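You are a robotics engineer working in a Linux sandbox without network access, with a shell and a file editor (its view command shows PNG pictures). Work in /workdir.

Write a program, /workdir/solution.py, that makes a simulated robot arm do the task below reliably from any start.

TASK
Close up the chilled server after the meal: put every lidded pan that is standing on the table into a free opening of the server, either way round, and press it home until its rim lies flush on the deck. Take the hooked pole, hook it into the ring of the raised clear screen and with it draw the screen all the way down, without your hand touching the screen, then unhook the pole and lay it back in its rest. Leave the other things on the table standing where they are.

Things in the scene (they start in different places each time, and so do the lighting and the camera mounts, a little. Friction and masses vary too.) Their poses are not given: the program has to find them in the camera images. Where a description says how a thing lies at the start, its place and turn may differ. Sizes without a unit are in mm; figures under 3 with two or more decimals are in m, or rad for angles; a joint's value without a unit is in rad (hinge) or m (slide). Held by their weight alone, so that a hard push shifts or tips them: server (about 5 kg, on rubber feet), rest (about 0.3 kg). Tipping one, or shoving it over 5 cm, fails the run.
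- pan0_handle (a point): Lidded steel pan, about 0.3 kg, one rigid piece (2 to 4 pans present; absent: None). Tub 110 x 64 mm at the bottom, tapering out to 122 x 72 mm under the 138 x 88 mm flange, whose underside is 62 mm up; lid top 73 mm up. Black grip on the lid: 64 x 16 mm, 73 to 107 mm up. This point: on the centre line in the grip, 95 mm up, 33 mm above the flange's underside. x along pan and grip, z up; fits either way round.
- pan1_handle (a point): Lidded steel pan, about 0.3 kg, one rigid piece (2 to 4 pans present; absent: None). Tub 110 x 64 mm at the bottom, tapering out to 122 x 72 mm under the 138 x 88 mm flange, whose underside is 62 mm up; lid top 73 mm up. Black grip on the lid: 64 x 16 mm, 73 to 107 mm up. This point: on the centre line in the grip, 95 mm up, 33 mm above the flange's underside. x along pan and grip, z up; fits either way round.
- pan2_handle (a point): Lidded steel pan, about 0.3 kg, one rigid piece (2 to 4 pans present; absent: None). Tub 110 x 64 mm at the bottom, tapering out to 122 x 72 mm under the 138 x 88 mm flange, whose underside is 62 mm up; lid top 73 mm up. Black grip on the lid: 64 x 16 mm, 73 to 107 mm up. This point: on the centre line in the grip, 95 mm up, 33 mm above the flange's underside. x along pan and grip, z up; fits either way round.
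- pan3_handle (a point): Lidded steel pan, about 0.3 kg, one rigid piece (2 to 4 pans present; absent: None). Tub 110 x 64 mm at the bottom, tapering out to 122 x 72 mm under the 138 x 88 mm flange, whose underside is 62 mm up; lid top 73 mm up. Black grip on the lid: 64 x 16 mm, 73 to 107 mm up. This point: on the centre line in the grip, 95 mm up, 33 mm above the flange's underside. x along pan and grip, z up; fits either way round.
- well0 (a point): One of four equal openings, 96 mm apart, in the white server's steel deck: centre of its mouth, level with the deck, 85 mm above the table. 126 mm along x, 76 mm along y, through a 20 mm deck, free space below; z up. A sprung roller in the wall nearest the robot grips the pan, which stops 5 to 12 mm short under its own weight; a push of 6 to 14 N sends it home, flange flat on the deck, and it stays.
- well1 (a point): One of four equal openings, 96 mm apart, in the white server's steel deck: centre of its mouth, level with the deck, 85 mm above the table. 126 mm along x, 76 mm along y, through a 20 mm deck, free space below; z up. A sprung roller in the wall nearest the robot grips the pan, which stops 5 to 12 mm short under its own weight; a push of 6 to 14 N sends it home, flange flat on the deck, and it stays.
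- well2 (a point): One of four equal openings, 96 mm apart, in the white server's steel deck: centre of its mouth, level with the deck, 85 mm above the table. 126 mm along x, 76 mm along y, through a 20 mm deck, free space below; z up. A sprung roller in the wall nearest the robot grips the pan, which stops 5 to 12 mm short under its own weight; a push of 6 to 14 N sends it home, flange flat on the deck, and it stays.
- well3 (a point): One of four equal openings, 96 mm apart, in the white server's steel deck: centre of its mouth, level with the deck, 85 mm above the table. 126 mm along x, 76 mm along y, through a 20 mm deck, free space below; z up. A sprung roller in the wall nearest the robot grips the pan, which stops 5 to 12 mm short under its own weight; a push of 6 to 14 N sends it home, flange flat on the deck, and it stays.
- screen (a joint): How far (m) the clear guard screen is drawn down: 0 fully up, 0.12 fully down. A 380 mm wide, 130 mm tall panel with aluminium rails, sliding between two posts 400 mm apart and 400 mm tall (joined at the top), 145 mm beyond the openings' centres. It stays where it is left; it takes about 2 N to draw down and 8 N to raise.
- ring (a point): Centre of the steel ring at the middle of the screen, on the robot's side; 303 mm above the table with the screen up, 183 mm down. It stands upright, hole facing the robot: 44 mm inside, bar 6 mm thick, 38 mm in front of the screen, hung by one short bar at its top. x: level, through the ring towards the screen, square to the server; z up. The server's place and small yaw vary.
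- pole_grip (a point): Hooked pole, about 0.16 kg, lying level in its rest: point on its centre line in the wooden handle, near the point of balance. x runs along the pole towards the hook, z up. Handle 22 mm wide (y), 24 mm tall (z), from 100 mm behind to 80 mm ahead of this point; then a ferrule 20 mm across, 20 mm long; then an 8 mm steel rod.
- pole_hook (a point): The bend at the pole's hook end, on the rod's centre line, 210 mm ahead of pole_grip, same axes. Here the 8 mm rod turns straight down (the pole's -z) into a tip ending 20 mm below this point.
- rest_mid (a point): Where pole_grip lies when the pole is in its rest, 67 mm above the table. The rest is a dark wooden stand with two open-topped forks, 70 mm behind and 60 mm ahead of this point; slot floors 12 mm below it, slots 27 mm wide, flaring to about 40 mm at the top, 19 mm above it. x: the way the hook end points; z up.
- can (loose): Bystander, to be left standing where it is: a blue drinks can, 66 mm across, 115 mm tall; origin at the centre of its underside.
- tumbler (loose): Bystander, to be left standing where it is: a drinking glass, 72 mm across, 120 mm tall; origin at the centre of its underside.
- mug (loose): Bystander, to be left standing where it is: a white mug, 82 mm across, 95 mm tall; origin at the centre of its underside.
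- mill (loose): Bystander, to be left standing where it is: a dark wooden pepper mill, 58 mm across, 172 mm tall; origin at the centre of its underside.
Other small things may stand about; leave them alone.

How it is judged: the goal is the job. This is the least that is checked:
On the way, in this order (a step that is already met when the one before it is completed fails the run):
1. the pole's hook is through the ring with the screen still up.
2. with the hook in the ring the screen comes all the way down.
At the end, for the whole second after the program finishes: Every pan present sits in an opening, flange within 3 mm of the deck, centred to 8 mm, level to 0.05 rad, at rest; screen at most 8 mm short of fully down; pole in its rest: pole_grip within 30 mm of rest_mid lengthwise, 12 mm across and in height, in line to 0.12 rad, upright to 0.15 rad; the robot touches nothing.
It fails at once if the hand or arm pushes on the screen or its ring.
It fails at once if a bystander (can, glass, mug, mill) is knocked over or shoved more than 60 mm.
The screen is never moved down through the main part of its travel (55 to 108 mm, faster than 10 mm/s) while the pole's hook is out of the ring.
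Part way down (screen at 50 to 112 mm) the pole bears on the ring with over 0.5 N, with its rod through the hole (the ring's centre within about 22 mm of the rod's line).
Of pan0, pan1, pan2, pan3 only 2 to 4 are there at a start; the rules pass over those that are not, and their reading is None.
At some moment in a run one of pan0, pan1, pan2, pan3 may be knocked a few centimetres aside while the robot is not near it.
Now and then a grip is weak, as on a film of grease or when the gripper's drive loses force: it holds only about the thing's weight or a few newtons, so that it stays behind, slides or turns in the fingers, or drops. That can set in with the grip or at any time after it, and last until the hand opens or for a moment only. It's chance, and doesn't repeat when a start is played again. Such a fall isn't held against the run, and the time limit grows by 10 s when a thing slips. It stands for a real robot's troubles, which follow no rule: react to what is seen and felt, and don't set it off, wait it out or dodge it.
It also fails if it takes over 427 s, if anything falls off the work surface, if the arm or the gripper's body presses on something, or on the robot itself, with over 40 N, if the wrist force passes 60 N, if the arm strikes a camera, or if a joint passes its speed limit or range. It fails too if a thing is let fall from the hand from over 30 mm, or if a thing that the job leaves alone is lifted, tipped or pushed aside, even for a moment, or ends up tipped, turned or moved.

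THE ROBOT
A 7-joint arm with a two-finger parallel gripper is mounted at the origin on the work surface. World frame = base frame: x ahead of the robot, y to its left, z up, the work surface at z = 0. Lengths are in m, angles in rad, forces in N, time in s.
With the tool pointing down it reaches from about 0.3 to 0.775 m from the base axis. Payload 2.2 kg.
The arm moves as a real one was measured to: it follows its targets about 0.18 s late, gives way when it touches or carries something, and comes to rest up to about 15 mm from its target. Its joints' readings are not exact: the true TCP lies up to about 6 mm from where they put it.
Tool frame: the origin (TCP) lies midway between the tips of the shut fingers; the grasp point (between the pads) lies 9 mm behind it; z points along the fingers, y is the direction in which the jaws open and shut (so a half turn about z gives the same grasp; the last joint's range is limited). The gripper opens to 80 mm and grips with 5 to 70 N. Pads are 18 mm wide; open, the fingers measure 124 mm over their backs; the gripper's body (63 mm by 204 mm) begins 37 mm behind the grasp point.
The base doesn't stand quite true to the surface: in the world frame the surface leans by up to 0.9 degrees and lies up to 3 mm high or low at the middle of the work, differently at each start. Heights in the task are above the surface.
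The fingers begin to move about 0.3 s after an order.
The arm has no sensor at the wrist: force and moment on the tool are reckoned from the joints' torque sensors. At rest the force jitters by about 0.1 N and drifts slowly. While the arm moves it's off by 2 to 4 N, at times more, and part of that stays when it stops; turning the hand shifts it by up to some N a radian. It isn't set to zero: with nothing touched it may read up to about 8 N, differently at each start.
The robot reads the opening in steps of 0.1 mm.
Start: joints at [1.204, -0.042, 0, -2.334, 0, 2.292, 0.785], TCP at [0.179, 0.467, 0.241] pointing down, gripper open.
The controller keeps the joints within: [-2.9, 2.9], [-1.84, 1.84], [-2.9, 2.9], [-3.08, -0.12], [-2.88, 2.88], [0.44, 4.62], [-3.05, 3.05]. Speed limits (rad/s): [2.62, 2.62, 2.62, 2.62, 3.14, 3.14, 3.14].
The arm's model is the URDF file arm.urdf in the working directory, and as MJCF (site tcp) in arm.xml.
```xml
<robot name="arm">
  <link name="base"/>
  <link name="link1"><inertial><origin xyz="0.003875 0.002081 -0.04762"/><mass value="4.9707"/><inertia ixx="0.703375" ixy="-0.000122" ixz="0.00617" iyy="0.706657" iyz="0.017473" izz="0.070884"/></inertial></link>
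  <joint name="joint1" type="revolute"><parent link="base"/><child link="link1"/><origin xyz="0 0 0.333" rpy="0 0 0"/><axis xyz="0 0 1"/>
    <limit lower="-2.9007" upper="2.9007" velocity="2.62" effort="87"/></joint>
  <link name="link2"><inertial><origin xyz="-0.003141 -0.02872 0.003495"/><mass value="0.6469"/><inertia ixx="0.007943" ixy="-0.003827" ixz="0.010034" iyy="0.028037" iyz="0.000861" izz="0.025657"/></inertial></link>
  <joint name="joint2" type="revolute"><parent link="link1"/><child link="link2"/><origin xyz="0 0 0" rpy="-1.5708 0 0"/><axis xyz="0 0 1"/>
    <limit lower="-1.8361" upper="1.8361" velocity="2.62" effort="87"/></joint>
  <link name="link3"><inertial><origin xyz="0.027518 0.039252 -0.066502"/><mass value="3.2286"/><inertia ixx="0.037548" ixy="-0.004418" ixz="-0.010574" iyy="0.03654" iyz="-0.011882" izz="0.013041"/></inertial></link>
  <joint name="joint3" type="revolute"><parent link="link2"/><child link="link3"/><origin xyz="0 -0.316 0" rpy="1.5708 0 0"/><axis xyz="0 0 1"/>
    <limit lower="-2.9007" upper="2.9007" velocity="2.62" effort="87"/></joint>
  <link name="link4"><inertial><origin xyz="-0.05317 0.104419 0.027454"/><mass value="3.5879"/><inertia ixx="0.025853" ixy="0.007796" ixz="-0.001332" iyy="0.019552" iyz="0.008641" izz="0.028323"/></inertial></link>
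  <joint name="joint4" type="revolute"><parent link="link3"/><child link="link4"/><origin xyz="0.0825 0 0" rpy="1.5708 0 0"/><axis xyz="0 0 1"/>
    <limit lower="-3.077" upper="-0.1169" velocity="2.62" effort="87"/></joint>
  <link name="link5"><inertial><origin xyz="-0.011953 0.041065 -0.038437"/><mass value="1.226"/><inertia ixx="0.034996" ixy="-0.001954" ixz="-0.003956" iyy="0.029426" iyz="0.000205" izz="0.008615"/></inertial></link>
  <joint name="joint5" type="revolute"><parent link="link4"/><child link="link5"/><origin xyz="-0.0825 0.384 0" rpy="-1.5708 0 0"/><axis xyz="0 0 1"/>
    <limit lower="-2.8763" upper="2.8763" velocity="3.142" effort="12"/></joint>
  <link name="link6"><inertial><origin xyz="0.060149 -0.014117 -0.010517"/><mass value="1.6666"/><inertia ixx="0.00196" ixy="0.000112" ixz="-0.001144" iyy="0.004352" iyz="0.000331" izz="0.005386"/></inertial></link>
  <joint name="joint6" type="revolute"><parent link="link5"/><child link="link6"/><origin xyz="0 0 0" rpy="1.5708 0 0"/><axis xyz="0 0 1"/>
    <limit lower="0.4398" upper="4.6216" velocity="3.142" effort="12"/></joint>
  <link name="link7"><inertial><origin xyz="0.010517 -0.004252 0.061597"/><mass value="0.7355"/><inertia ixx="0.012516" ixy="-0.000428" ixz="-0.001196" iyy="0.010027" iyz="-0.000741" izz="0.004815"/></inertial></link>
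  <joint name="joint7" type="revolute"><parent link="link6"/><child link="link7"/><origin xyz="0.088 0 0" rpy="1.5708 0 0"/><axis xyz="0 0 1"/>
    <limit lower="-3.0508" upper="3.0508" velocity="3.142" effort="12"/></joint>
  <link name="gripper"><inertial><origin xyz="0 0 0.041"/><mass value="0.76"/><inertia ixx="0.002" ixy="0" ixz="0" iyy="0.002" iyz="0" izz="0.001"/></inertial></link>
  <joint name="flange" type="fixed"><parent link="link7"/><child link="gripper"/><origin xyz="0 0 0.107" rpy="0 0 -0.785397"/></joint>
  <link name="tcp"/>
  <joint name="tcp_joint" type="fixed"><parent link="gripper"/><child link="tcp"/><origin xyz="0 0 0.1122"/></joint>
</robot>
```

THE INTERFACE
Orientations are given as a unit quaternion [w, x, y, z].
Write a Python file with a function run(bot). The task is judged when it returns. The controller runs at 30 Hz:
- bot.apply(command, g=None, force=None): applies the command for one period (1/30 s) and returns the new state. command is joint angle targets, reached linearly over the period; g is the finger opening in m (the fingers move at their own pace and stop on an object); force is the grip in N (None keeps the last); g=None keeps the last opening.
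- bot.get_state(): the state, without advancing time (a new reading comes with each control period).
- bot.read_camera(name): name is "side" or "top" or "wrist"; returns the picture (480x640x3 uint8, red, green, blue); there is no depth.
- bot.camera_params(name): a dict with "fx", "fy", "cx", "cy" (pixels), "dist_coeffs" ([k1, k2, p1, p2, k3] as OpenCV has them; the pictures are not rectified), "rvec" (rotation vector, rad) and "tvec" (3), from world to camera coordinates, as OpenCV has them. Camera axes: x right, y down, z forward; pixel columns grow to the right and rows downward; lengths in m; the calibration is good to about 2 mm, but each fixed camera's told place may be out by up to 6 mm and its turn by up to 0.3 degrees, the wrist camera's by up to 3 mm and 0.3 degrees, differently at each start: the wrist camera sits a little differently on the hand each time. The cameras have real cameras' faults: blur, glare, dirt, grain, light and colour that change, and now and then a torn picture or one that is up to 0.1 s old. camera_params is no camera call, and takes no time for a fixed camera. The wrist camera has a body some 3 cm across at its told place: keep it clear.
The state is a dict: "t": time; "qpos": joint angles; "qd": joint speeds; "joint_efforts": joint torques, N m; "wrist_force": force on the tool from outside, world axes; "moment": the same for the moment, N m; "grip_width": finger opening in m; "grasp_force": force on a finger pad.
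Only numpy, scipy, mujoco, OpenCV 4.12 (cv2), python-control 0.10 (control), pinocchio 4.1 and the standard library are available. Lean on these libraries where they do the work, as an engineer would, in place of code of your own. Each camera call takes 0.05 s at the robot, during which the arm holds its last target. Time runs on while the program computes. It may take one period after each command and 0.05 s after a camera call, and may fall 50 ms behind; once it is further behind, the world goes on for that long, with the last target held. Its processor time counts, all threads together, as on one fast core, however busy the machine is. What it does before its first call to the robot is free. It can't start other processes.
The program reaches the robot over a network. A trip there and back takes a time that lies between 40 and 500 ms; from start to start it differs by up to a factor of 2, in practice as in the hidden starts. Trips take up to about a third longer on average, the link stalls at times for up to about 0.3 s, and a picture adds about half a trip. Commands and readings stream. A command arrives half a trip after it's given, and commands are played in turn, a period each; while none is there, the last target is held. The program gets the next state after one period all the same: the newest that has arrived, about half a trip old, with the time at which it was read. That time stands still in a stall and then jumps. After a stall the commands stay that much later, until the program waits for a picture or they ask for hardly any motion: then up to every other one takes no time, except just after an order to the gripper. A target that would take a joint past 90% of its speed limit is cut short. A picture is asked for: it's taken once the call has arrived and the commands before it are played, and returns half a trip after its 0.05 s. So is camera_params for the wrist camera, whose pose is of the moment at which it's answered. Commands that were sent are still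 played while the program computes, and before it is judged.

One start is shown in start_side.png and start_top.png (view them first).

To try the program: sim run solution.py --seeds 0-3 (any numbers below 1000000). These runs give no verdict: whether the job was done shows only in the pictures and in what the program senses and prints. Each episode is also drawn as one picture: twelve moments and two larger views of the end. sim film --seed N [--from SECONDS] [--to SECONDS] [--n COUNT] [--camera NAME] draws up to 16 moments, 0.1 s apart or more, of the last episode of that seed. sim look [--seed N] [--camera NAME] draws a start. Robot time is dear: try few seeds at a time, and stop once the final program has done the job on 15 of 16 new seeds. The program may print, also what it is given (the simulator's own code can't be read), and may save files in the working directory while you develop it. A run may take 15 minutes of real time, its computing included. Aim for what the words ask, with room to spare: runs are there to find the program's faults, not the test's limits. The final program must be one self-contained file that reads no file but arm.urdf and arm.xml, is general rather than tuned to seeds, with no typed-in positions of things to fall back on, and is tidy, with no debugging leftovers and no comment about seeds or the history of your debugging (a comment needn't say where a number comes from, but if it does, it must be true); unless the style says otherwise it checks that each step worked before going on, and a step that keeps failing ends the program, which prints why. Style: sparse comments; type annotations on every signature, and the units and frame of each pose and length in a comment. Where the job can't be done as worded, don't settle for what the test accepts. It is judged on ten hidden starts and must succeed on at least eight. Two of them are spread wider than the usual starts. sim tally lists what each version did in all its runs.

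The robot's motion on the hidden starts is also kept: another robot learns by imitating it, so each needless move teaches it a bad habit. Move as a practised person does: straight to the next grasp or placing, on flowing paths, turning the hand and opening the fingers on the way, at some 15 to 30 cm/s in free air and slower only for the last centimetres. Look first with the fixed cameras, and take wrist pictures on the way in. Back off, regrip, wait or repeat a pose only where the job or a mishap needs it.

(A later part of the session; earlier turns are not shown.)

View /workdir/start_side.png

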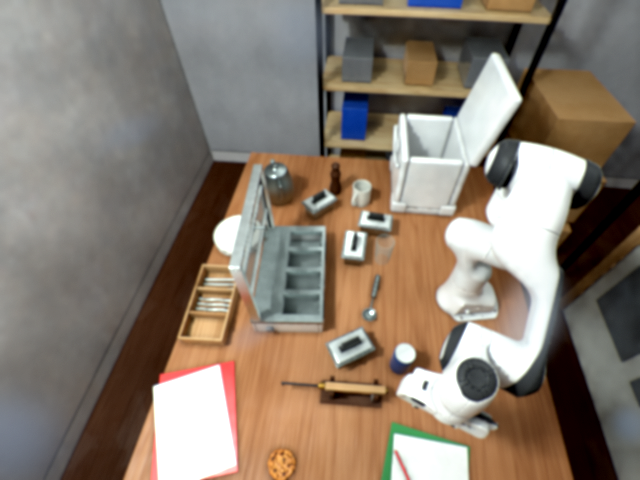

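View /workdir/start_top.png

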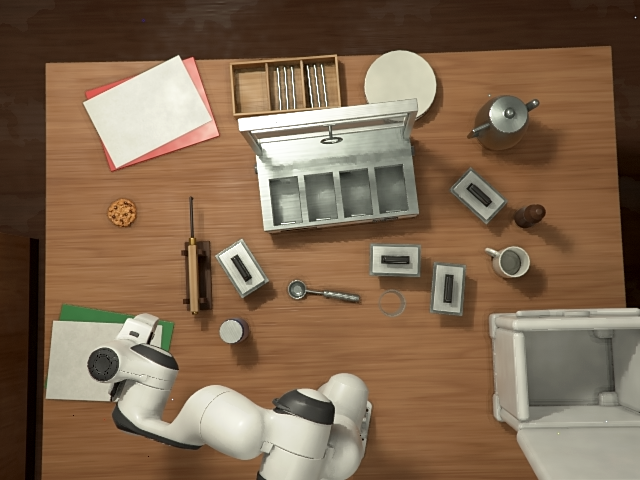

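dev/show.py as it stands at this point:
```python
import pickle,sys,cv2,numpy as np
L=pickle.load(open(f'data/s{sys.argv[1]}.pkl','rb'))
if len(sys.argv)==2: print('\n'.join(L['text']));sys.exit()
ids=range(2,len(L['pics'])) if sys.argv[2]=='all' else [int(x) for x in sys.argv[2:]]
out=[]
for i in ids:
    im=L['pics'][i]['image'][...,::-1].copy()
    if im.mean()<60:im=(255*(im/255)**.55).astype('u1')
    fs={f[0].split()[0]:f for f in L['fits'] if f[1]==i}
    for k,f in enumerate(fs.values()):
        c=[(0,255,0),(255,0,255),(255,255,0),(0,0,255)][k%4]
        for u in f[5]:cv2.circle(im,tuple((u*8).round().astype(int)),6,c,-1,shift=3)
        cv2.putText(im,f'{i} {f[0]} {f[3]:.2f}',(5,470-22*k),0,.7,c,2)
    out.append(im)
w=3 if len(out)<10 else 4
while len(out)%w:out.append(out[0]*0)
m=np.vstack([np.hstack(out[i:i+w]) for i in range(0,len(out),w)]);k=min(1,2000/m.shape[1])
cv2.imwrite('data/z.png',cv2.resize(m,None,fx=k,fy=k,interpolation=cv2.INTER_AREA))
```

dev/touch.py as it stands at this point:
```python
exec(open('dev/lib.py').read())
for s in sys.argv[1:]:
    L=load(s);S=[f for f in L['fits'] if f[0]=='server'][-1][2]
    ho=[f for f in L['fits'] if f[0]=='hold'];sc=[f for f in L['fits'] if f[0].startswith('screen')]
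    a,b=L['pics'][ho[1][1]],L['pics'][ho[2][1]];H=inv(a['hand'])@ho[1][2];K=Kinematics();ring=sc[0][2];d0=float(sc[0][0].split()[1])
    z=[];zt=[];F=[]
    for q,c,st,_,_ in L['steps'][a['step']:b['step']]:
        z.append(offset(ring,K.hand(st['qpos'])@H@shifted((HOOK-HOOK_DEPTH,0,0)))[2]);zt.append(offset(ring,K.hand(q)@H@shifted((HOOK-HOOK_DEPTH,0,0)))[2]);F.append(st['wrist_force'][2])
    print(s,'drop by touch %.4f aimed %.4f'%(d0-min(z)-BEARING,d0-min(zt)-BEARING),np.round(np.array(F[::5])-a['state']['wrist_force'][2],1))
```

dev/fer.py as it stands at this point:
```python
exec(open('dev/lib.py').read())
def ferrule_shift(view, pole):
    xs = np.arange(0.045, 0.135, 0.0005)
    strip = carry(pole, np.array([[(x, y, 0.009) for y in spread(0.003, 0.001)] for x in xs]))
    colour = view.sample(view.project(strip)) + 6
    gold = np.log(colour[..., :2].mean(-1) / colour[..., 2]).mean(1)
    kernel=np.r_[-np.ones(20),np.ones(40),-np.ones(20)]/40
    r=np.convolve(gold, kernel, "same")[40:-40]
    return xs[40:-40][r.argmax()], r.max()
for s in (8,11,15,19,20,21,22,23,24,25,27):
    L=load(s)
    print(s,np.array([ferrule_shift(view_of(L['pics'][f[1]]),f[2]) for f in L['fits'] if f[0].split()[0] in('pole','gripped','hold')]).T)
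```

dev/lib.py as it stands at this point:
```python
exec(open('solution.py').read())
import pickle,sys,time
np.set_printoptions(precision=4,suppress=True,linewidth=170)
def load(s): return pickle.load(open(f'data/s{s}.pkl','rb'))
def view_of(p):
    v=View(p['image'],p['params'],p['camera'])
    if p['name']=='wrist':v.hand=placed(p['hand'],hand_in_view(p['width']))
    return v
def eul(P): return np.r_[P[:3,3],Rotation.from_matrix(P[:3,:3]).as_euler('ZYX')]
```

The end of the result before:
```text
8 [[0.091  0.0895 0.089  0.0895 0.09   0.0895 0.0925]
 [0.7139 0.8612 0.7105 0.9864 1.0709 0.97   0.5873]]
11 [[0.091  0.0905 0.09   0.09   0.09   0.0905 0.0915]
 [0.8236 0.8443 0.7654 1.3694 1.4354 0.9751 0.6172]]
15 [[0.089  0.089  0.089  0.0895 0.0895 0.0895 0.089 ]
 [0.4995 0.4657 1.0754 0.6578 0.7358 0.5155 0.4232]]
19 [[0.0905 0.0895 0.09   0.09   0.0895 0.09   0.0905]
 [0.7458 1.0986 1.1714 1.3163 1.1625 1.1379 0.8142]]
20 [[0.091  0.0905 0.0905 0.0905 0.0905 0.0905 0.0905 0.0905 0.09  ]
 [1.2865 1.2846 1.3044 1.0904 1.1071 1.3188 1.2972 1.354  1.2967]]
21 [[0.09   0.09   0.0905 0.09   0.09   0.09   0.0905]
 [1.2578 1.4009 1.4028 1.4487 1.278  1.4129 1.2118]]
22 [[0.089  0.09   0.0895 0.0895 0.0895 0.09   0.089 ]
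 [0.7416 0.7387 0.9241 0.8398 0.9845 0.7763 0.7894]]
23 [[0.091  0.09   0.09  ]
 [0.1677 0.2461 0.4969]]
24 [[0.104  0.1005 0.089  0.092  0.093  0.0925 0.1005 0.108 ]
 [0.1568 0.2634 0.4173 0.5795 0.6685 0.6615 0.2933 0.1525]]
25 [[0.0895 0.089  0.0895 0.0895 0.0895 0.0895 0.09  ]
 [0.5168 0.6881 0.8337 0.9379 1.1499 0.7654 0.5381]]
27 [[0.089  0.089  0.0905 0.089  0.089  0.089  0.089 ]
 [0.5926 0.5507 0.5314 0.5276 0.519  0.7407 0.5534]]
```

```bash
cd /workdir && cat > dev/fer.py <<'E'
exec(open('dev/lib.py').read())
def markings(view, pole):
    strip = np.array([[(x, y, 0.009) for y in spread(0.003, 0.001)] for x in np.arange(0.055, 0.120, 0.0005)])
    colour = np.log(view.sample(view.project(carry(pole, strip))).mean(1) + 8)
    return colour[4:] - colour[:-4]
for s in (8,11,15,19,20,21,22,23,24,25,27):
    L=load(s);g=[f for f in L['fits'] if f[0]=='gripped'][-1];a=markings(view_of(L['pics'][g[1]]),g[2]);o=[]
    for f in L['fits']:
        if f[0]=='hold':
            v=view_of(L['pics'][f[1]]);xs=np.array(spread(.03,.0005));c=np.array([(lambda b:(a*b).sum()/norm(a)/norm(b))(markings(v,f[2]@shifted((x,0,0)))) for x in xs])
            o.append((xs[c.argmax()],c[0],c[abs(xs)>.003].max()))
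    print(s,np.array(o).T.round(4).tolist())
E
python dev/fer.py
```

```text
8 [[0.0, 0.0, 0.0, 0.0], [0.9449, 0.9369, 0.9364, 0.9838], [0.3749, 0.4061, 0.4104, 0.397]]
11 [[0.0, 0.0, 0.0, 0.0], [0.8823, 0.9294, 0.9364, 0.97], [0.3948, 0.3681, 0.3904, 0.3932]]
15 [[0.0005, 0.0, 0.0, 0.0], [0.5533, 0.9688, 0.9732, 0.9977], [0.4076, 0.2958, 0.2908, 0.299]]
19 [[0.0, 0.0, 0.0, 0.0], [0.929, 0.9644, 0.9388, 0.9813], [0.3719, 0.3831, 0.3452, 0.3797]]
20 [[0.0, 0.0, 0.0, 0.0], [0.9452, 0.9353, 0.9559, 0.9654], [0.2278, 0.2413, 0.2252, 0.2625]]
21 [[0.0005, 0.0, 0.0, 0.0], [0.7696, 0.9787, 0.9724, 0.9927], [0.6517, 0.4821, 0.473, 0.5164]]
22 [[0.0, 0.0, 0.0, 0.0], [0.9286, 0.9829, 0.9872, 0.9818], [0.3269, 0.3101, 0.3205, 0.3252]]
23 [[0.0005], [0.853], [0.2919]]
24 [[0.0, 0.0, 0.0, 0.0, 0.0], [0.974, 0.9303, 0.9685, 0.966, 0.998], [0.3306, 0.3007, 0.3025, 0.2989, 0.3309]]
25 [[0.0, 0.0, 0.0, 0.0], [0.9317, 0.9728, 0.9715, 0.9899], [0.2454, 0.245, 0.2165, 0.2336]]
27 [[0.0005, 0.0, 0.0, 0.0], [0.8639, 0.9727, 0.9657, 0.9384], [0.3822, 0.3721, 0.3489, 0.3444]]
```

```bash
cd /workdir && cat > dev/weak.py <<'E'
import pickle,numpy as np,sys,itertools
for s in sys.argv[1:]:
    L=pickle.load(open(f'data/s{s}.pkl','rb'));S=[x[2] for x in L['steps']]
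    o=[]
    for k,g in itertools.groupby(S,key=lambda s:0 if s['grasp_force']<.5 else 2 if s['grasp_force']>60 else 1):
        g=list(g)
        if k==2 or k==1 and len(g)>2:o.append('%s[%.1f-%.1f %.0fN w%.1f]'%(' WS'[k],g[0]['t'],g[-1]['t'],np.median([x['grasp_force'] for x in g]),1000*g[-1]['grip_width']))
    print(s,*o)
E
python dev/weak.py 0 8 11 15 19 20 21 22 23 24 25 26 27; python dev/show.py 24 | sed -n '/pole grasp/,$p' | cut -c1-150
```

```text
0 W[6.5-12.6 55N w15.7] W[17.7-24.0 55N w15.7] S[29.9-44.4 70N w21.5]
8 S[6.9-12.5 70N w15.6] S[17.1-23.1 70N w15.6] S[28.8-42.6 70N w21.7]
11 S[5.7-10.9 70N w63.5] S[16.4-22.3 70N w15.6] S[27.8-41.9 70N w21.5]
15 S[5.8-11.8 70N w15.6] S[15.9-21.0 70N w15.6] S[26.7-40.1 70N w21.5]
19 S[7.3-7.5 70N w15.6] W[7.5-8.0 12N w15.7] S[12.7-18.9 70N w15.6] S[24.0-42.9 70N w63.5] S[48.7-62.4 70N w21.5]
20 S[5.4-10.8 70N w15.6] S[14.9-15.1 70N w15.6] W[15.2-17.0 13N w15.9] S[20.3-26.2 70N w15.6] S[31.9-31.9 70N w21.5] W[31.9-33.4 6N w21.5] S[38.3-52.1 70N w21.5]
21 S[5.9-11.6 70N w15.6] S[15.9-21.6 70N w15.6] S[26.0-31.4 70N w63.5] S[35.4-41.4 70N w15.6] S[46.8-60.1 67N w22.4]
22 S[6.7-12.4 70N w15.6] S[17.1-23.3 70N w15.6] S[28.1-34.5 70N w15.6] S[40.9-56.0 70N w21.7]
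23 S[6.2-12.2 70N w15.6] S[17.3-23.5 70N w15.6] S[29.4-31.8 70N w21.5]
24 S[5.4-11.1 70N w15.6] S[16.0-21.7 70N w15.6] S[27.8-44.1 70N w21.7]
25 S[5.9-12.0 70N w15.6] S[16.3-22.2 70N w15.6] S[27.8-41.1 70N w21.5]
26 S[6.0-12.1 70N w15.6] S[16.6-22.4 70N w15.6] S[26.9-32.7 70N w15.6] S[37.4-40.0 70N w15.6]
27 S[5.7-11.6 70N w15.6] S[15.8-21.8 70N w15.6] S[26.5-32.5 70N w15.6] S[37.4-43.8 70N w15.6] S[49.3-62.3 70N w21.7]
 21.48 pole grasp [ 0.0031  0.     -0.0055  0.     -0.35    0.    ] 0 [0.0213]
 25.79 pole 0.98 pic 9 sup 0.75 n 165 sc 0.72 [0.3951 0.4783 0.0696] [ 0.2817 -0.0071 -0.0003]
 25.79 pole vs rest [-0.0064  0.0109  0.0018 -0.0002 -0.0071  0.0417]
 27.73 grasp err [ 0.0007 -0.0027  0.001  -0.0042  0.0019 -0.0017] w 0.021658
 27.73 gripped pic 10 sup 0.54 n 73 sc 0.81 [0.3956 0.4787 0.0697] [ 0.283  -0.0071 -0.0035]
 27.73 held [-0.0018  0.      0.0052  0.      0.3481  0.    ] [-0.0011  0.0029  0.0051  0.0009  0.3481  0.0043]
 31.19 hold pic 11 sup 0.68 n 94 sc 0.70 [0.4582 0.0195 0.3231] [ 0.019  -0.2234 -0.0032]
 31.19 change [ 0.      0.0007  0.     -0.0002  0.0001 -0.0021] ends 0.90
 31.19 server pic 11 sup 0.73 n 147 sc 0.79 [0.6061 0.0256 0.0946] [ 0.0188 -0.0098  0.0013]
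 31.24 screen 0.0109 pic 11 sup 0.50 n 75 sc 0.52 [0.711  0.0281 0.3028] [ 0.0184 -0.0097  0.0027]
 33.03 hold pic 12 sup 0.74 n 100 sc 0.74 [0.5168 0.0247 0.3073] [0.0157 0.0005 0.0006]
 33.03 change [-0.0001  0.0002 -0.     -0.0001  0.0029 -0.0019] ends 0.90
 33.03 hook vs ring [ 0.0158 -0.0004  0.0043 -0.0021  0.0103 -0.0027]
 35.98 hold pic 13 sup 0.76 n 104 sc 0.72 [0.5187 0.026  0.2012] [ 0.0178 -0.0087  0.0048]
 35.98 change [ 0.      0.0002  0.     -0.0002 -0.0008 -0.0019] ends 0.90
 35.98 server pic 13 sup 0.75 n 196 sc 0.85 [0.6057 0.0267 0.0932] [ 0.0206 -0.0165  0.003 ]
 36.03 screen 0.1098 pic 13 sup 0.60 n 85 sc 0.79 [0.7109 0.0286 0.2031] [ 0.0208 -0.0165  0.0023]
 38.28 hold pic 14 sup 0.77 n 105 sc 0.72 [0.5181 0.0261 0.2   ] [ 0.0185 -0.004   0.0048]
 38.28 change [-0.      0.0001 -0.     -0.0001  0.0008 -0.0014] ends 0.90
 38.28 server pic 14 sup 0.65 n 164 sc 0.75 [0.6053 0.0267 0.0926] [ 0.0206 -0.0181  0.0039]
 38.35 screen 0.1177 pic 14 sup 0.58 n 83 sc 0.73 [0.7104 0.0284 0.1948] [ 0.0212 -0.0181  0.0024]
 42.38 hold pic 15 sup 0.71 n 101 sc 0.77 [0.3962 0.4767 0.1206] [ 0.2788 -0.0076  0.0003]
 42.38 change [ 0.0001 -0.0001  0.     -0.     -0.0024 -0.0002] ends 0.90
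 45.46 pole 1.07 pic 16 sup 0.78 n 175 sc 0.71 [0.3954 0.4745 0.0728] [ 0.2871 -0.0181 -0.0011]
 45.46 pole vs rest [-0.0007 -0.0037  0.0033 -0.0007 -0.011   0.0054]
 45.81 from above 0.12 [0.38 0.38 0.38 0.38 0.38 0.37 0.36 0.34 0.33 0.31 0.3  0.31 0.32 0.34 0.35 0.35 0.36 0.36 0.36 0.36 0.36 0.36 0.36 0.37 0.39 0
```

```bash
cd /workdir && python dev/touch.py 20 21 22 24 25 27; python dev/show.py 24 10 11 12 13 14 15; for s in 20 21 22 25 27; do python dev/show.py $s | grep -E "screen|hook vs|pole vs"|cut -c1-120; done
```

View /workdir/data/z.png

```text
20 drop by touch 0.1225 aimed 0.1300 [ 0.   0.1  0.1  2.5  2.   3.8  4.6  3.6  3.8  3.4  4.3  3.   3.3  2.9 -0.4 -2.1]
21 drop by touch 0.1246 aimed 0.1300 [-0.1  0.1  0.4  1.6  2.3  1.5  3.5  4.   3.8  3.   2.   2.3  1.9  1.9 -2.6 -1.5]
22 drop by touch 0.1248 aimed 0.1300 [-0.   0.1  0.1  1.3  1.9  1.7  2.6  3.5  4.3  3.9  3.8  3.1  3.6  4.   4.6 -1.8]
24 drop by touch 0.1240 aimed 0.1300 [ 0.  -0.1  1.3  3.4  2.9  3.5  5.1  4.7  5.3  5.1  4.5  3.7  4.2  4.5 -0.9 -0.5]
25 drop by touch 0.1230 aimed 0.1300 [-0.1  0.   0.4  1.   1.3  2.2  4.   2.8  3.2  3.4  2.9  2.6  2.   3.1  3.2 -2.  -4.2]
27 drop by touch 0.1244 aimed 0.1300 [-0.  -0.1  0.8  2.   2.8  4.   2.8  4.   5.   5.   4.   3.4  3.9  2.8 -0.8]
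 29.81 pole vs rest [-0.0009  0.0069 -0.004  -0.0176 -0.0093  0.0286]
 35.90 pole vs rest [ 0.0004 -0.0016  0.0004 -0.0001 -0.0001 -0.0031]
 41.58 screen 0.0088 pic 15 sup 0.63 n 106 sc 0.59 [ 0.6965 -0.0457  0.3034] [ 0.0203 -0.0139 -0.0197]
 43.44 hook vs ring [ 0.0171  0.0005  0.0092 -0.0013  0.0019  0.0007]
 46.50 screen 0.1191 pic 17 sup 0.72 n 102 sc 0.60 [ 0.6982 -0.0473  0.1931] [ 0.0191 -0.0158 -0.0187]
 53.38 pole vs rest [ 0.001  -0.0015 -0.0007 -0.0026 -0.0024  0.0003]
 44.67 pole vs rest [ 0.0036  0.0077 -0.0058 -0.0089  0.0123  0.0259]
 49.73 screen 0.0141 pic 17 sup 0.55 n 106 sc 0.57 [ 0.7232 -0.0167  0.294 ] [-0.0645  0.0052 -0.0154]
 51.85 hook vs ring [ 0.0163 -0.0001  0.0092 -0.004  -0.0001  0.0018]
 54.83 screen 0.1220 pic 19 sup 0.00 n 0 sc 0.00 [ 0.7227 -0.0187  0.1847] [-0.0651  0.0028 -0.0132]
 61.41 pole vs rest [ 0.0007 -0.0015 -0.0028 -0.0022 -0.0045 -0.0142]
 38.66 pole vs rest [-0.0007  0.0076 -0.0101 -0.0112 -0.0056  0.0411]
 44.49 screen 0.0099 pic 14 sup 0.73 n 124 sc 0.60 [0.7079 0.0426 0.2952] [ 0.0513 -0.0065 -0.0122]
 46.63 hook vs ring [ 0.0172  0.0003  0.0094 -0.0018 -0.0031  0.0008]
 49.81 screen 0.1166 pic 16 sup 0.83 n 113 sc 0.81 [0.7072 0.0427 0.188 ] [ 0.0505 -0.0072 -0.0107]
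 57.36 pole vs rest [ 0.0004 -0.0024  0.0046 -0.0016 -0.0027  0.0015]
 25.68 pole vs rest [-0.004   0.01   -0.0007 -0.0062  0.0032  0.0384]
 30.75 screen -0.0012 pic 11 sup 0.70 n 108 sc 0.63 [0.6878 0.0042 0.3084] [-0.0046 -0.0002 -0.0112]
 32.60 hook vs ring [ 0.0168 -0.0005  0.0077 -0.002   0.0052 -0.0004]
 35.82 screen 0.1203 pic 13 sup 0.70 n 98 sc 0.75 [0.6862 0.0034 0.1877] [-0.0064 -0.0084 -0.01  ]
 42.48 pole vs rest [ 0.0006 -0.0008 -0.0011 -0.0032 -0.0101  0.0005]
 47.26 pole vs rest [ 0.0042  0.0084  0.0083  0.0007 -0.0162  0.0356]
 52.22 screen 0.0217 pic 17 sup 0.70 n 123 sc 0.61 [0.704  0.0714 0.2932] [-0.0169 -0.0196  0.0013]
 54.12 hook vs ring [ 0.0171 -0.0005  0.0069 -0.0031  0.0055  0.0006]
 57.04 screen 0.1209 pic 19 sup 0.82 n 111 sc 0.81 [0.7047 0.0745 0.1952] [-0.0147 -0.0235 -0.0003]
 63.67 pole vs rest [ 0.0025 -0.0018 -0.0019 -0.0019 -0.0068 -0.0045]
```

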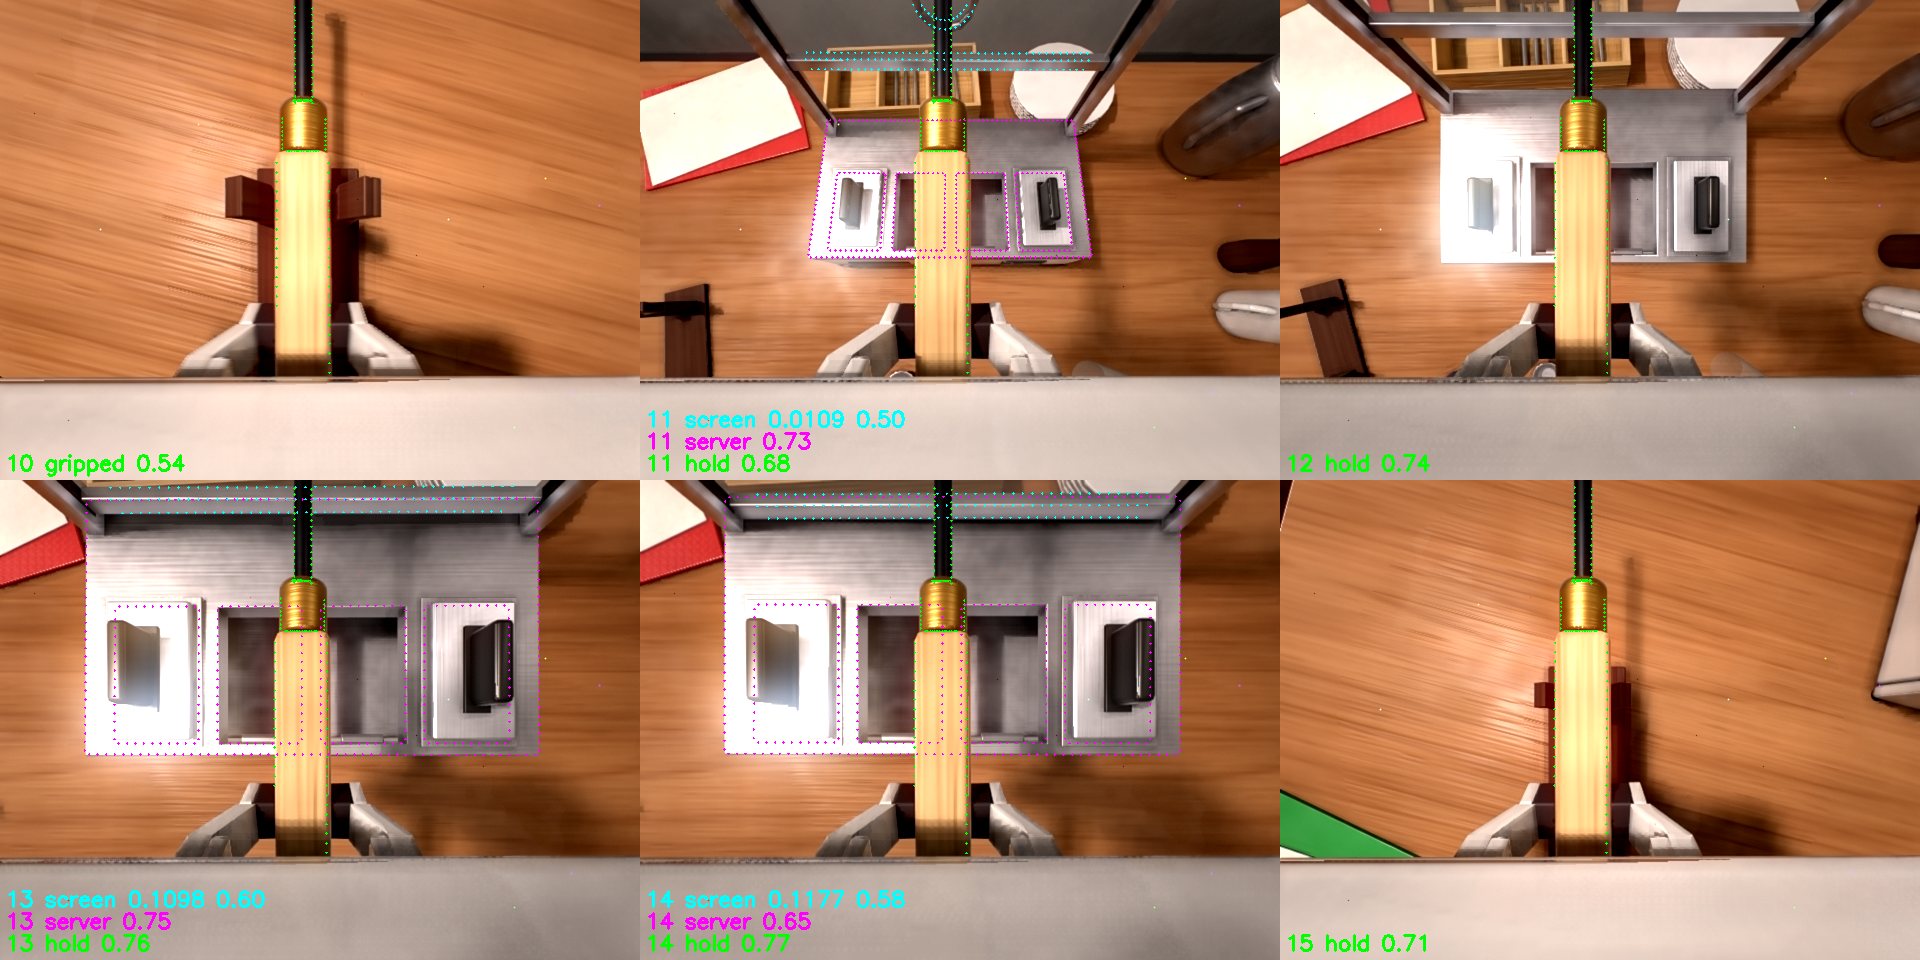

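```bash
cd /workdir && cat > dev/rail.py <<'E'
exec(open('dev/lib.py').read())
out=[]
for s in (11,19,20,22,24,25,27):
    L=load(s)
    for f in [f for f in L['fits'] if f[0].startswith('screen')][1:]:
        v=view_of(L['pics'][f[1]]);S=[g for g in L['fits'] if g[1]==f[1] and g[0]=='server'][0][2];H=[g for g in L['fits'] if g[1]==f[1] and g[0]=='hold'][0][2]
        ds=np.arange(.104,.127,.001);R=np.array([S@pose(RING_UP-[0,0,d]) for d in ds]);E=SCREEN[v.sees(carry(R[16],SCREEN[:,:3]),placed(H,POLE_BODY))]
        print(s,f[0],np.round(v.match(E,R),2))
        k=5;im=L['pics'][f[1]]['image'][:90,130:200,::-1];im=cv2.resize((255*(im/255)**.7).astype('u1'),None,fx=k*.7,fy=k,interpolation=2)
        for u in v.outline(E,R[16])[1]:cv2.circle(im,tuple(((u-[130,0]+.5)*[k*.7,k]-.5).round().astype(int)),2,(0,255,0),-1)
        out.append(im)
cv2.imwrite('data/z.png',np.hstack(out))
E
python dev/rail.py
```

View /workdir/data/z.png

```text
11 screen 0.1191 [0.44 0.47 0.47 0.44 0.38 0.31 0.21 0.12 0.16 0.28 0.41 0.53 0.64 0.71 0.71 0.68 0.6  0.5  0.38 0.27 0.28 0.39 0.5  0.58]
19 screen 0.1194 [0.43 0.5  0.57 0.62 0.64 0.61 0.52 0.38 0.24 0.2  0.27 0.4  0.53 0.66 0.76 0.81 0.8  0.74 0.62 0.46 0.34 0.3  0.35 0.42]
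20 screen 0.1191 [0.32 0.38 0.44 0.47 0.45 0.4  0.3  0.17 0.09 0.13 0.25 0.39 0.5  0.58 0.61 0.61 0.56 0.49 0.38 0.28 0.26 0.31 0.39 0.47]
22 screen 0.1166 [0.54 0.58 0.54 0.45 0.32 0.19 0.09 0.07 0.15 0.35 0.55 0.69 0.78 0.82 0.78 0.64 0.42 0.24 0.18 0.23 0.3  0.37 0.46 0.54]
24 screen 0.1098 [0.09 0.16 0.28 0.45 0.65 0.78 0.79 0.73 0.62 0.47 0.34 0.26 0.24 0.27 0.31 0.39 0.55 0.68 0.71 0.66 0.58 0.52 0.47 0.38]
24 screen 0.1177 [0.35 0.41 0.43 0.47 0.41 0.31 0.2  0.14 0.16 0.25 0.4  0.57 0.69 0.74 0.73 0.66 0.56 0.45 0.37 0.38 0.44 0.5  0.54 0.58]
25 screen 0.1203 [0.15 0.25 0.36 0.48 0.57 0.6  0.58 0.51 0.36 0.19 0.1  0.11 0.22 0.42 0.59 0.69 0.74 0.75 0.7  0.56 0.37 0.21 0.16 0.21]
27 screen 0.1209 [0.06 0.13 0.26 0.42 0.56 0.63 0.63 0.59 0.46 0.27 0.12 0.07 0.12 0.28 0.49 0.66 0.77 0.81 0.79 0.68 0.48 0.28 0.19 0.2 ]
```

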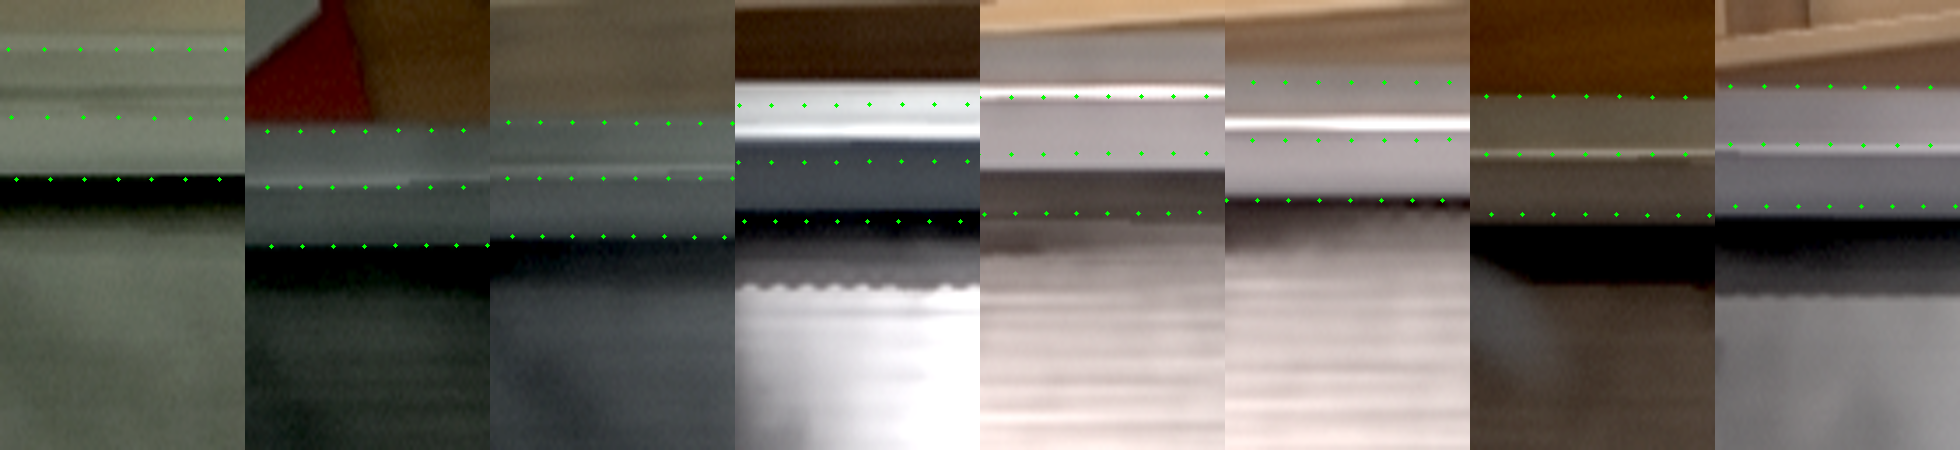

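```bash
cd /workdir && python - <<'E'
exec(open('dev/lib.py').read())
L=load(24);K=Kinematics()
ho=[f for f in L['fits'] if f[0]=='hold'];sc=[f for f in L['fits'] if f[0].startswith('screen')]
H=inv(L['pics'][12]['hand'])@ho[1][2];ring=sc[0][2];d0=.0109
for q,c,st,_,_ in L['steps'][L['pics'][11]['step']:L['pics'][14]['step']:4]:
    a=offset(ring,K.hand(st['qpos'])@H@shifted((HOOK,0,0)));b=offset(ring,K.hand(q)@H@shifted((HOOK,0,0)))
    print('%.2f'%st['t'],a[[0,1,2,4]],b[[0,2]],np.round(st['wrist_force'],1),np.round(st['moment'],2))
out=[]
for i in (11,12):
    v=view_of(L['pics'][i]);k=4;im=L['pics'][i]['image'][:170,190:430,::-1];im=cv2.resize(im,None,fx=k,fy=k,interpolation=2)
    for u in np.vstack([v.outline(SCREEN,ring)[1],v.outline(POLE.edges,ho[i-11][2])[1]]):cv2.circle(im,tuple(((u-[190,0]+.5)*k-.5).round().astype(int)),2,(0,255,0),-1)
    out.append(im)
cv2.imwrite('data/z.png',np.hstack(out))
E
python dev/show.py 24 | grep -E "server"
```

View /workdir/data/z.png

```text
31.27 [-0.0474 -0.0037  0.0667 -0.2107] [-0.0474  0.0667] [ 1.4  3.2 -2.3] [ 0.33  0.75 -0.34]
31.41 [-0.0474 -0.0037  0.0667 -0.2108] [-0.0459  0.0624] [ 1.4  2.9 -2.4] [ 0.32  0.74 -0.33]
31.53 [-0.0474 -0.0036  0.0665 -0.2103] [-0.0382  0.0376] [ 1.3  3.1 -2. ] [ 0.33  0.75 -0.3 ]
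31.67 [-0.0462 -0.0039  0.0603 -0.1878] [-0.0291  0.0127] [-0.5  2.4  0. ] [ 0.29  1.04 -0.28]
31.80 [-0.0382 -0.0026  0.039  -0.1118] [-0.021   0.0084] [-0.8  1.1 -0.4] [ 0.13  0.93 -0.08]
31.93 [-0.0299 -0.0017  0.0136 -0.0248] [-0.013   0.0084] [-0.1  1.5  0.8] [ 0.17  1.13 -0.17]
32.06 [-0.0231 -0.0005  0.0065  0.0012] [-0.005   0.0084] [-0.8  1.  -0.7] [ 0.11  0.88 -0.11]
32.21 [-0.0137  0.0004  0.0077  0.0012] [0.003  0.0084] [-1.1  2.3 -1.9] [ 0.2   0.66 -0.27]
32.33 [-0.0062  0.0005  0.008   0.0013] [0.0107 0.0084] [-1.3  0.7 -1.1] [ 0.07  0.8  -0.05]
32.47 [0.0002 0.0001 0.0048 0.006 ] [0.0158 0.0084] [-2.2 -0.1 -1.9] [-0.02  1.22 -0.03]
32.60 [ 0.0081 -0.0002  0.0043  0.0066] [0.0169 0.0084] [-0.8  0.5 -1.7] [ 0.03  0.96 -0.1 ]
33.12 [ 0.0158 -0.0004  0.0043  0.0105] [0.0158 0.0042] [-2.2  0.7 -2.3] [ 0.03  1.04 -0.11]
33.26 [ 0.0158 -0.0005  0.0043  0.0106] [0.0159 0.0023] [-2.2  0.6 -2.5] [ 0.03  1.02 -0.11]
33.38 [ 0.0157 -0.0004  0.0038  0.0114] [ 0.0163 -0.0054] [-1.7  0.9 -1.3] [ 0.07  0.91 -0.14]
33.52 [ 0.016  -0.0002  0.0006  0.0131] [ 0.0168 -0.017 ] [-0.5  1.7  1.8] [ 0.18  0.97 -0.19]
33.66 [ 0.0163  0.0004 -0.0072  0.0108] [ 0.017  -0.0314] [1.3 1.  0.8] [ 0.1   0.75 -0.12]
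33.79 [ 0.0165  0.0007 -0.0189  0.0082] [ 0.017  -0.0473] [1.1 2.2 1. ] [ 0.22  0.85 -0.28]
33.91 [ 0.0167  0.0008 -0.0302  0.0076] [ 0.017  -0.0632] [2.  1.4 1.1] [ 0.15  0.76 -0.19]
34.04 [ 0.0182  0.0001 -0.0404 -0.0013] [ 0.017  -0.0792] [-1.3  1.2  3.8] [ 0.13  0.72 -0.24]
34.17 [ 0.0189 -0.0003 -0.0526 -0.0062] [ 0.017  -0.0952] [0.2 0.4 2.1] [ 0.04  0.31 -0.14]
34.32 [ 0.0189  0.     -0.0685 -0.0077] [ 0.017  -0.1109] [ 1.3 -0.2  2.6] [ 0.01  0.31 -0.07]
34.45 [ 0.019   0.0003 -0.0847 -0.0079] [ 0.017  -0.1237] [-0.3  1.3  3.6] [ 0.16  0.56 -0.19]
34.59 [ 0.0191  0.0005 -0.1016 -0.008 ] [ 0.017  -0.1322] [1.7 1.2 2.8] [ 0.14  0.33 -0.2 ]
34.71 [ 0.0191  0.0005 -0.1137 -0.008 ] [ 0.017  -0.1365] [-0.8  1.9  2.4] [ 0.2   0.58 -0.26]
34.86 [ 0.0191  0.0005 -0.1244 -0.0083] [ 0.017  -0.1371] [0.5 1.  2.1] [ 0.14  0.46 -0.16]
34.98 [ 0.0191  0.0007 -0.1293 -0.0086] [ 0.017  -0.1368] [0.6 1.5 1.7] [ 0.18  0.47 -0.2 ]
35.12 [ 0.0191  0.0007 -0.1308 -0.0087] [ 0.017  -0.1301] [1.  1.5 1.9] [ 0.16  0.44 -0.21]
35.25 [ 0.0191  0.0007 -0.1309 -0.0087] [ 0.017  -0.1172] [0.8 1.7 2.2] [ 0.18  0.47 -0.24]
35.39 [ 0.0186  0.0008 -0.1279 -0.006 ] [ 0.017  -0.1049] [ 1.4  0.9 -3.7] [ 0.05  0.39 -0.13]
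35.51 [ 0.0176  0.0012 -0.1199 -0.0018] [ 0.017  -0.1002] [ 1.7  1.2 -2.2] [ 0.09  0.46 -0.18]
36.07 [ 0.0167  0.0012 -0.1001  0.002 ] [ 0.0167 -0.1001] [ 1.8  1.1 -2.7] [ 0.08  0.33 -0.17]
36.19 [ 0.0167  0.0011 -0.1002  0.0021] [ 0.0167 -0.1012] [ 1.8  1.1 -2.5] [ 0.08  0.34 -0.17]
36.33 [ 0.0167  0.0011 -0.1002  0.0021] [ 0.0168 -0.108 ] [ 1.8  1.  -2.7] [ 0.06  0.32 -0.15]
36.48 [ 0.0166  0.0012 -0.1005  0.0025] [ 0.0169 -0.1192] [ 1.9  1.2 -2.2] [ 0.08  0.29 -0.18]
36.60 [ 0.0165  0.0012 -0.1053  0.0044] [ 0.017  -0.1289] [ 1.6  1.2 -0.1] [ 0.11  0.56 -0.14]
36.74 [ 0.0163  0.0012 -0.1171  0.0059] [ 0.017 -0.137] [ 1.5  1.5 -0.5] [ 0.15  0.64 -0.22]
36.85 [ 0.0162  0.0011 -0.126   0.0063] [ 0.017  -0.1432] [-0.1  0.2  0.1] [ 0.05  0.89 -0.  ]
37.00 [ 0.0173  0.0007 -0.1331  0.0002] [ 0.017  -0.1452] [1.3 0.4 2.1] [ 0.05  0.41 -0.13]
37.10 [ 0.018   0.0005 -0.1359 -0.0042] [ 0.017  -0.1453] [1.1 2.1 1.6] [ 0.21  0.37 -0.32]
37.27 [ 0.0184  0.0006 -0.1389 -0.0065] [ 0.017  -0.1429] [0.9 1.1 1.2] [ 0.12  0.39 -0.21]
37.41 [ 0.0184  0.0006 -0.1392 -0.0069] [ 0.017 -0.132] [0.7 1.1 1.8] [ 0.12  0.44 -0.2 ]
37.53 [ 0.0185  0.0006 -0.1386 -0.0075] [ 0.017  -0.1187] [1.3 1.2 0. ] [ 0.11  0.48 -0.22]
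37.65 [ 0.0178  0.0009 -0.1344 -0.003 ] [ 0.017  -0.1061] [ 0.3  1.7 -2.4] [ 0.15  0.63 -0.21]
37.77 [ 0.0173  0.0012 -0.1251 -0.0006] [ 0.017  -0.1005] [ 1.5  1.  -2.3] [ 0.08  0.43 -0.14]
  8.46 server pic 3 sup 0.73 n 159 sc 0.73 [0.6092 0.0247 0.0911] [ 0.0183 -0.0049  0.0036]
 18.84 server pic 6 sup 0.74 n 156 sc 0.83 [0.6036 0.0214 0.0886] [ 0.0159 -0.007   0.0016]
 31.19 server pic 11 sup 0.73 n 147 sc 0.79 [0.6061 0.0256 0.0946] [ 0.0188 -0.0098  0.0013]
 35.98 server pic 13 sup 0.75 n 196 sc 0.85 [0.6057 0.0267 0.0932] [ 0.0206 -0.0165  0.003 ]
 38.28 server pic 14 sup 0.65 n 164 sc 0.75 [0.6053 0.0267 0.0926] [ 0.0206 -0.0181  0.0039]
```

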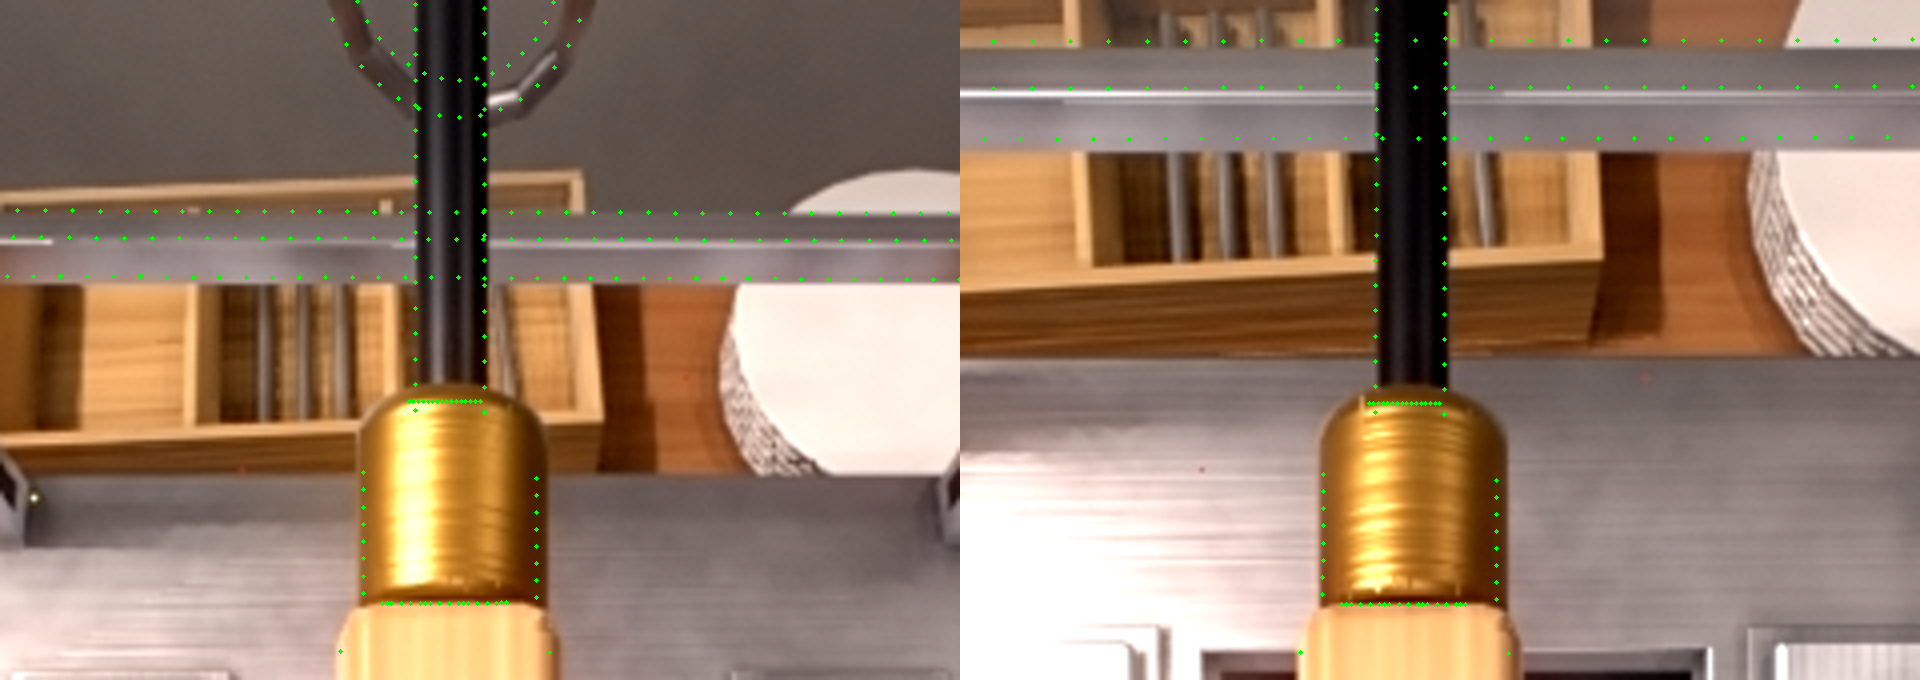

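```bash
cd /workdir && cat > dev/pz.py <<'E'
exec(open('dev/lib.py').read())
out=[]
for s in (8,11,15,19,20,21,22,23,24,25,27):
    L=load(s);ps=[f for f in L['fits'] if f[0].split()[0]=='pole'];r=[]
    for f in (ps[0],ps[-1]):
        v=view_of(L['pics'][f[1]]);t=time.process_time()
        G=[f[2]@shifted(x) for x in product(spread(.010,.001),spread(.002,.001),spread(.012,.0015))]
        a=best_fit(v,POLE.edges,G,(.004,.004,.006,.003,.003,.03),tries=4);r+=[a.pose[2,3],offset(f[2],a.pose)[2],a.score-f[3]*0];t=time.process_time()-t
    g=[f for f in L['fits'] if f[0] in('gripped','hold')];g=[x for x in g if x[1]>=[y for y in g if y[0]=='gripped'][-1][1]];z=[]
    for f in g:
        v=view_of(L['pics'][f[1]])
        G=[f[2]@shifted(x) for x in product(spread(.008,.001),spread(.001,.001),spread(.010,.001))]
        a=best_fit(v,POLE.edges,G,(.003,.003,.004,.003,.002,.006),tries=4);z.append(offset(f[2],a.pose)[2])
    print(s,np.array(r),'in hand dz',np.array(z)*1000,'%.2f'%t)
E
python dev/pz.py
```

```text
8 [0.0685 0.0001 0.8317 0.0685 0.003  0.8153] in hand dz [-4.4711 -0.2241 -2.6761 -5.5222 -3.3744] 0.08
11 [ 0.0676  0.0007  0.8449  0.0664 -0.0001  0.8221] in hand dz [-2.9334 -7.8324 -9.457  -8.1585 -3.1438] 0.07
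15 [ 0.0724 -0.001   0.7508  0.0718  0.0012  0.7722] in hand dz [-2.4813 -0.4349 -5.1327 -5.2165 -5.6525] 0.08
19 [ 0.0744  0.0004  0.8096  0.073  -0.0001  0.8034] in hand dz [-9.2432 -8.6787 -9.3979 -9.3509 -8.8741] 0.07
20 [0.0685 0.001  0.7972 0.067  0.     0.8022] in hand dz [-6.359  -7.3305 -4.4738 -6.108  -5.7239] 0.08
21 [0.0685 0.0004 0.7245 0.0683 0.003  0.7285] in hand dz [-0.1515 -0.1381 -0.4346 -0.4553 -0.0738] 0.07
22 [0.0648 0.0052 0.7135 0.0643 0.0001 0.7508] in hand dz [ 1.7948 -2.8353 -4.1105 -4.9717  1.5457] 0.07
23 [0.0731 0.0001 0.7179 0.0731 0.0001 0.7179] in hand dz [-10.8067  -9.5699] 0.07
24 [ 0.0657 -0.0039  0.7073  0.0773  0.0045  0.743 ] in hand dz [ 3.2178 -0.3266  0.3772 -0.1054 -0.2657 -0.0529] 0.07
25 [ 0.0694 -0.      0.7294  0.0666 -0.0017  0.7406] in hand dz [-2.7507 -2.7313 -9.495  -9.3496 -3.3388] 0.07
27 [ 0.0752  0.0002  0.767   0.0728 -0.0004  0.758 ] in hand dz [-2.4982 -2.6505 -4.6871 -4.3626 -1.6225] 0.08
```

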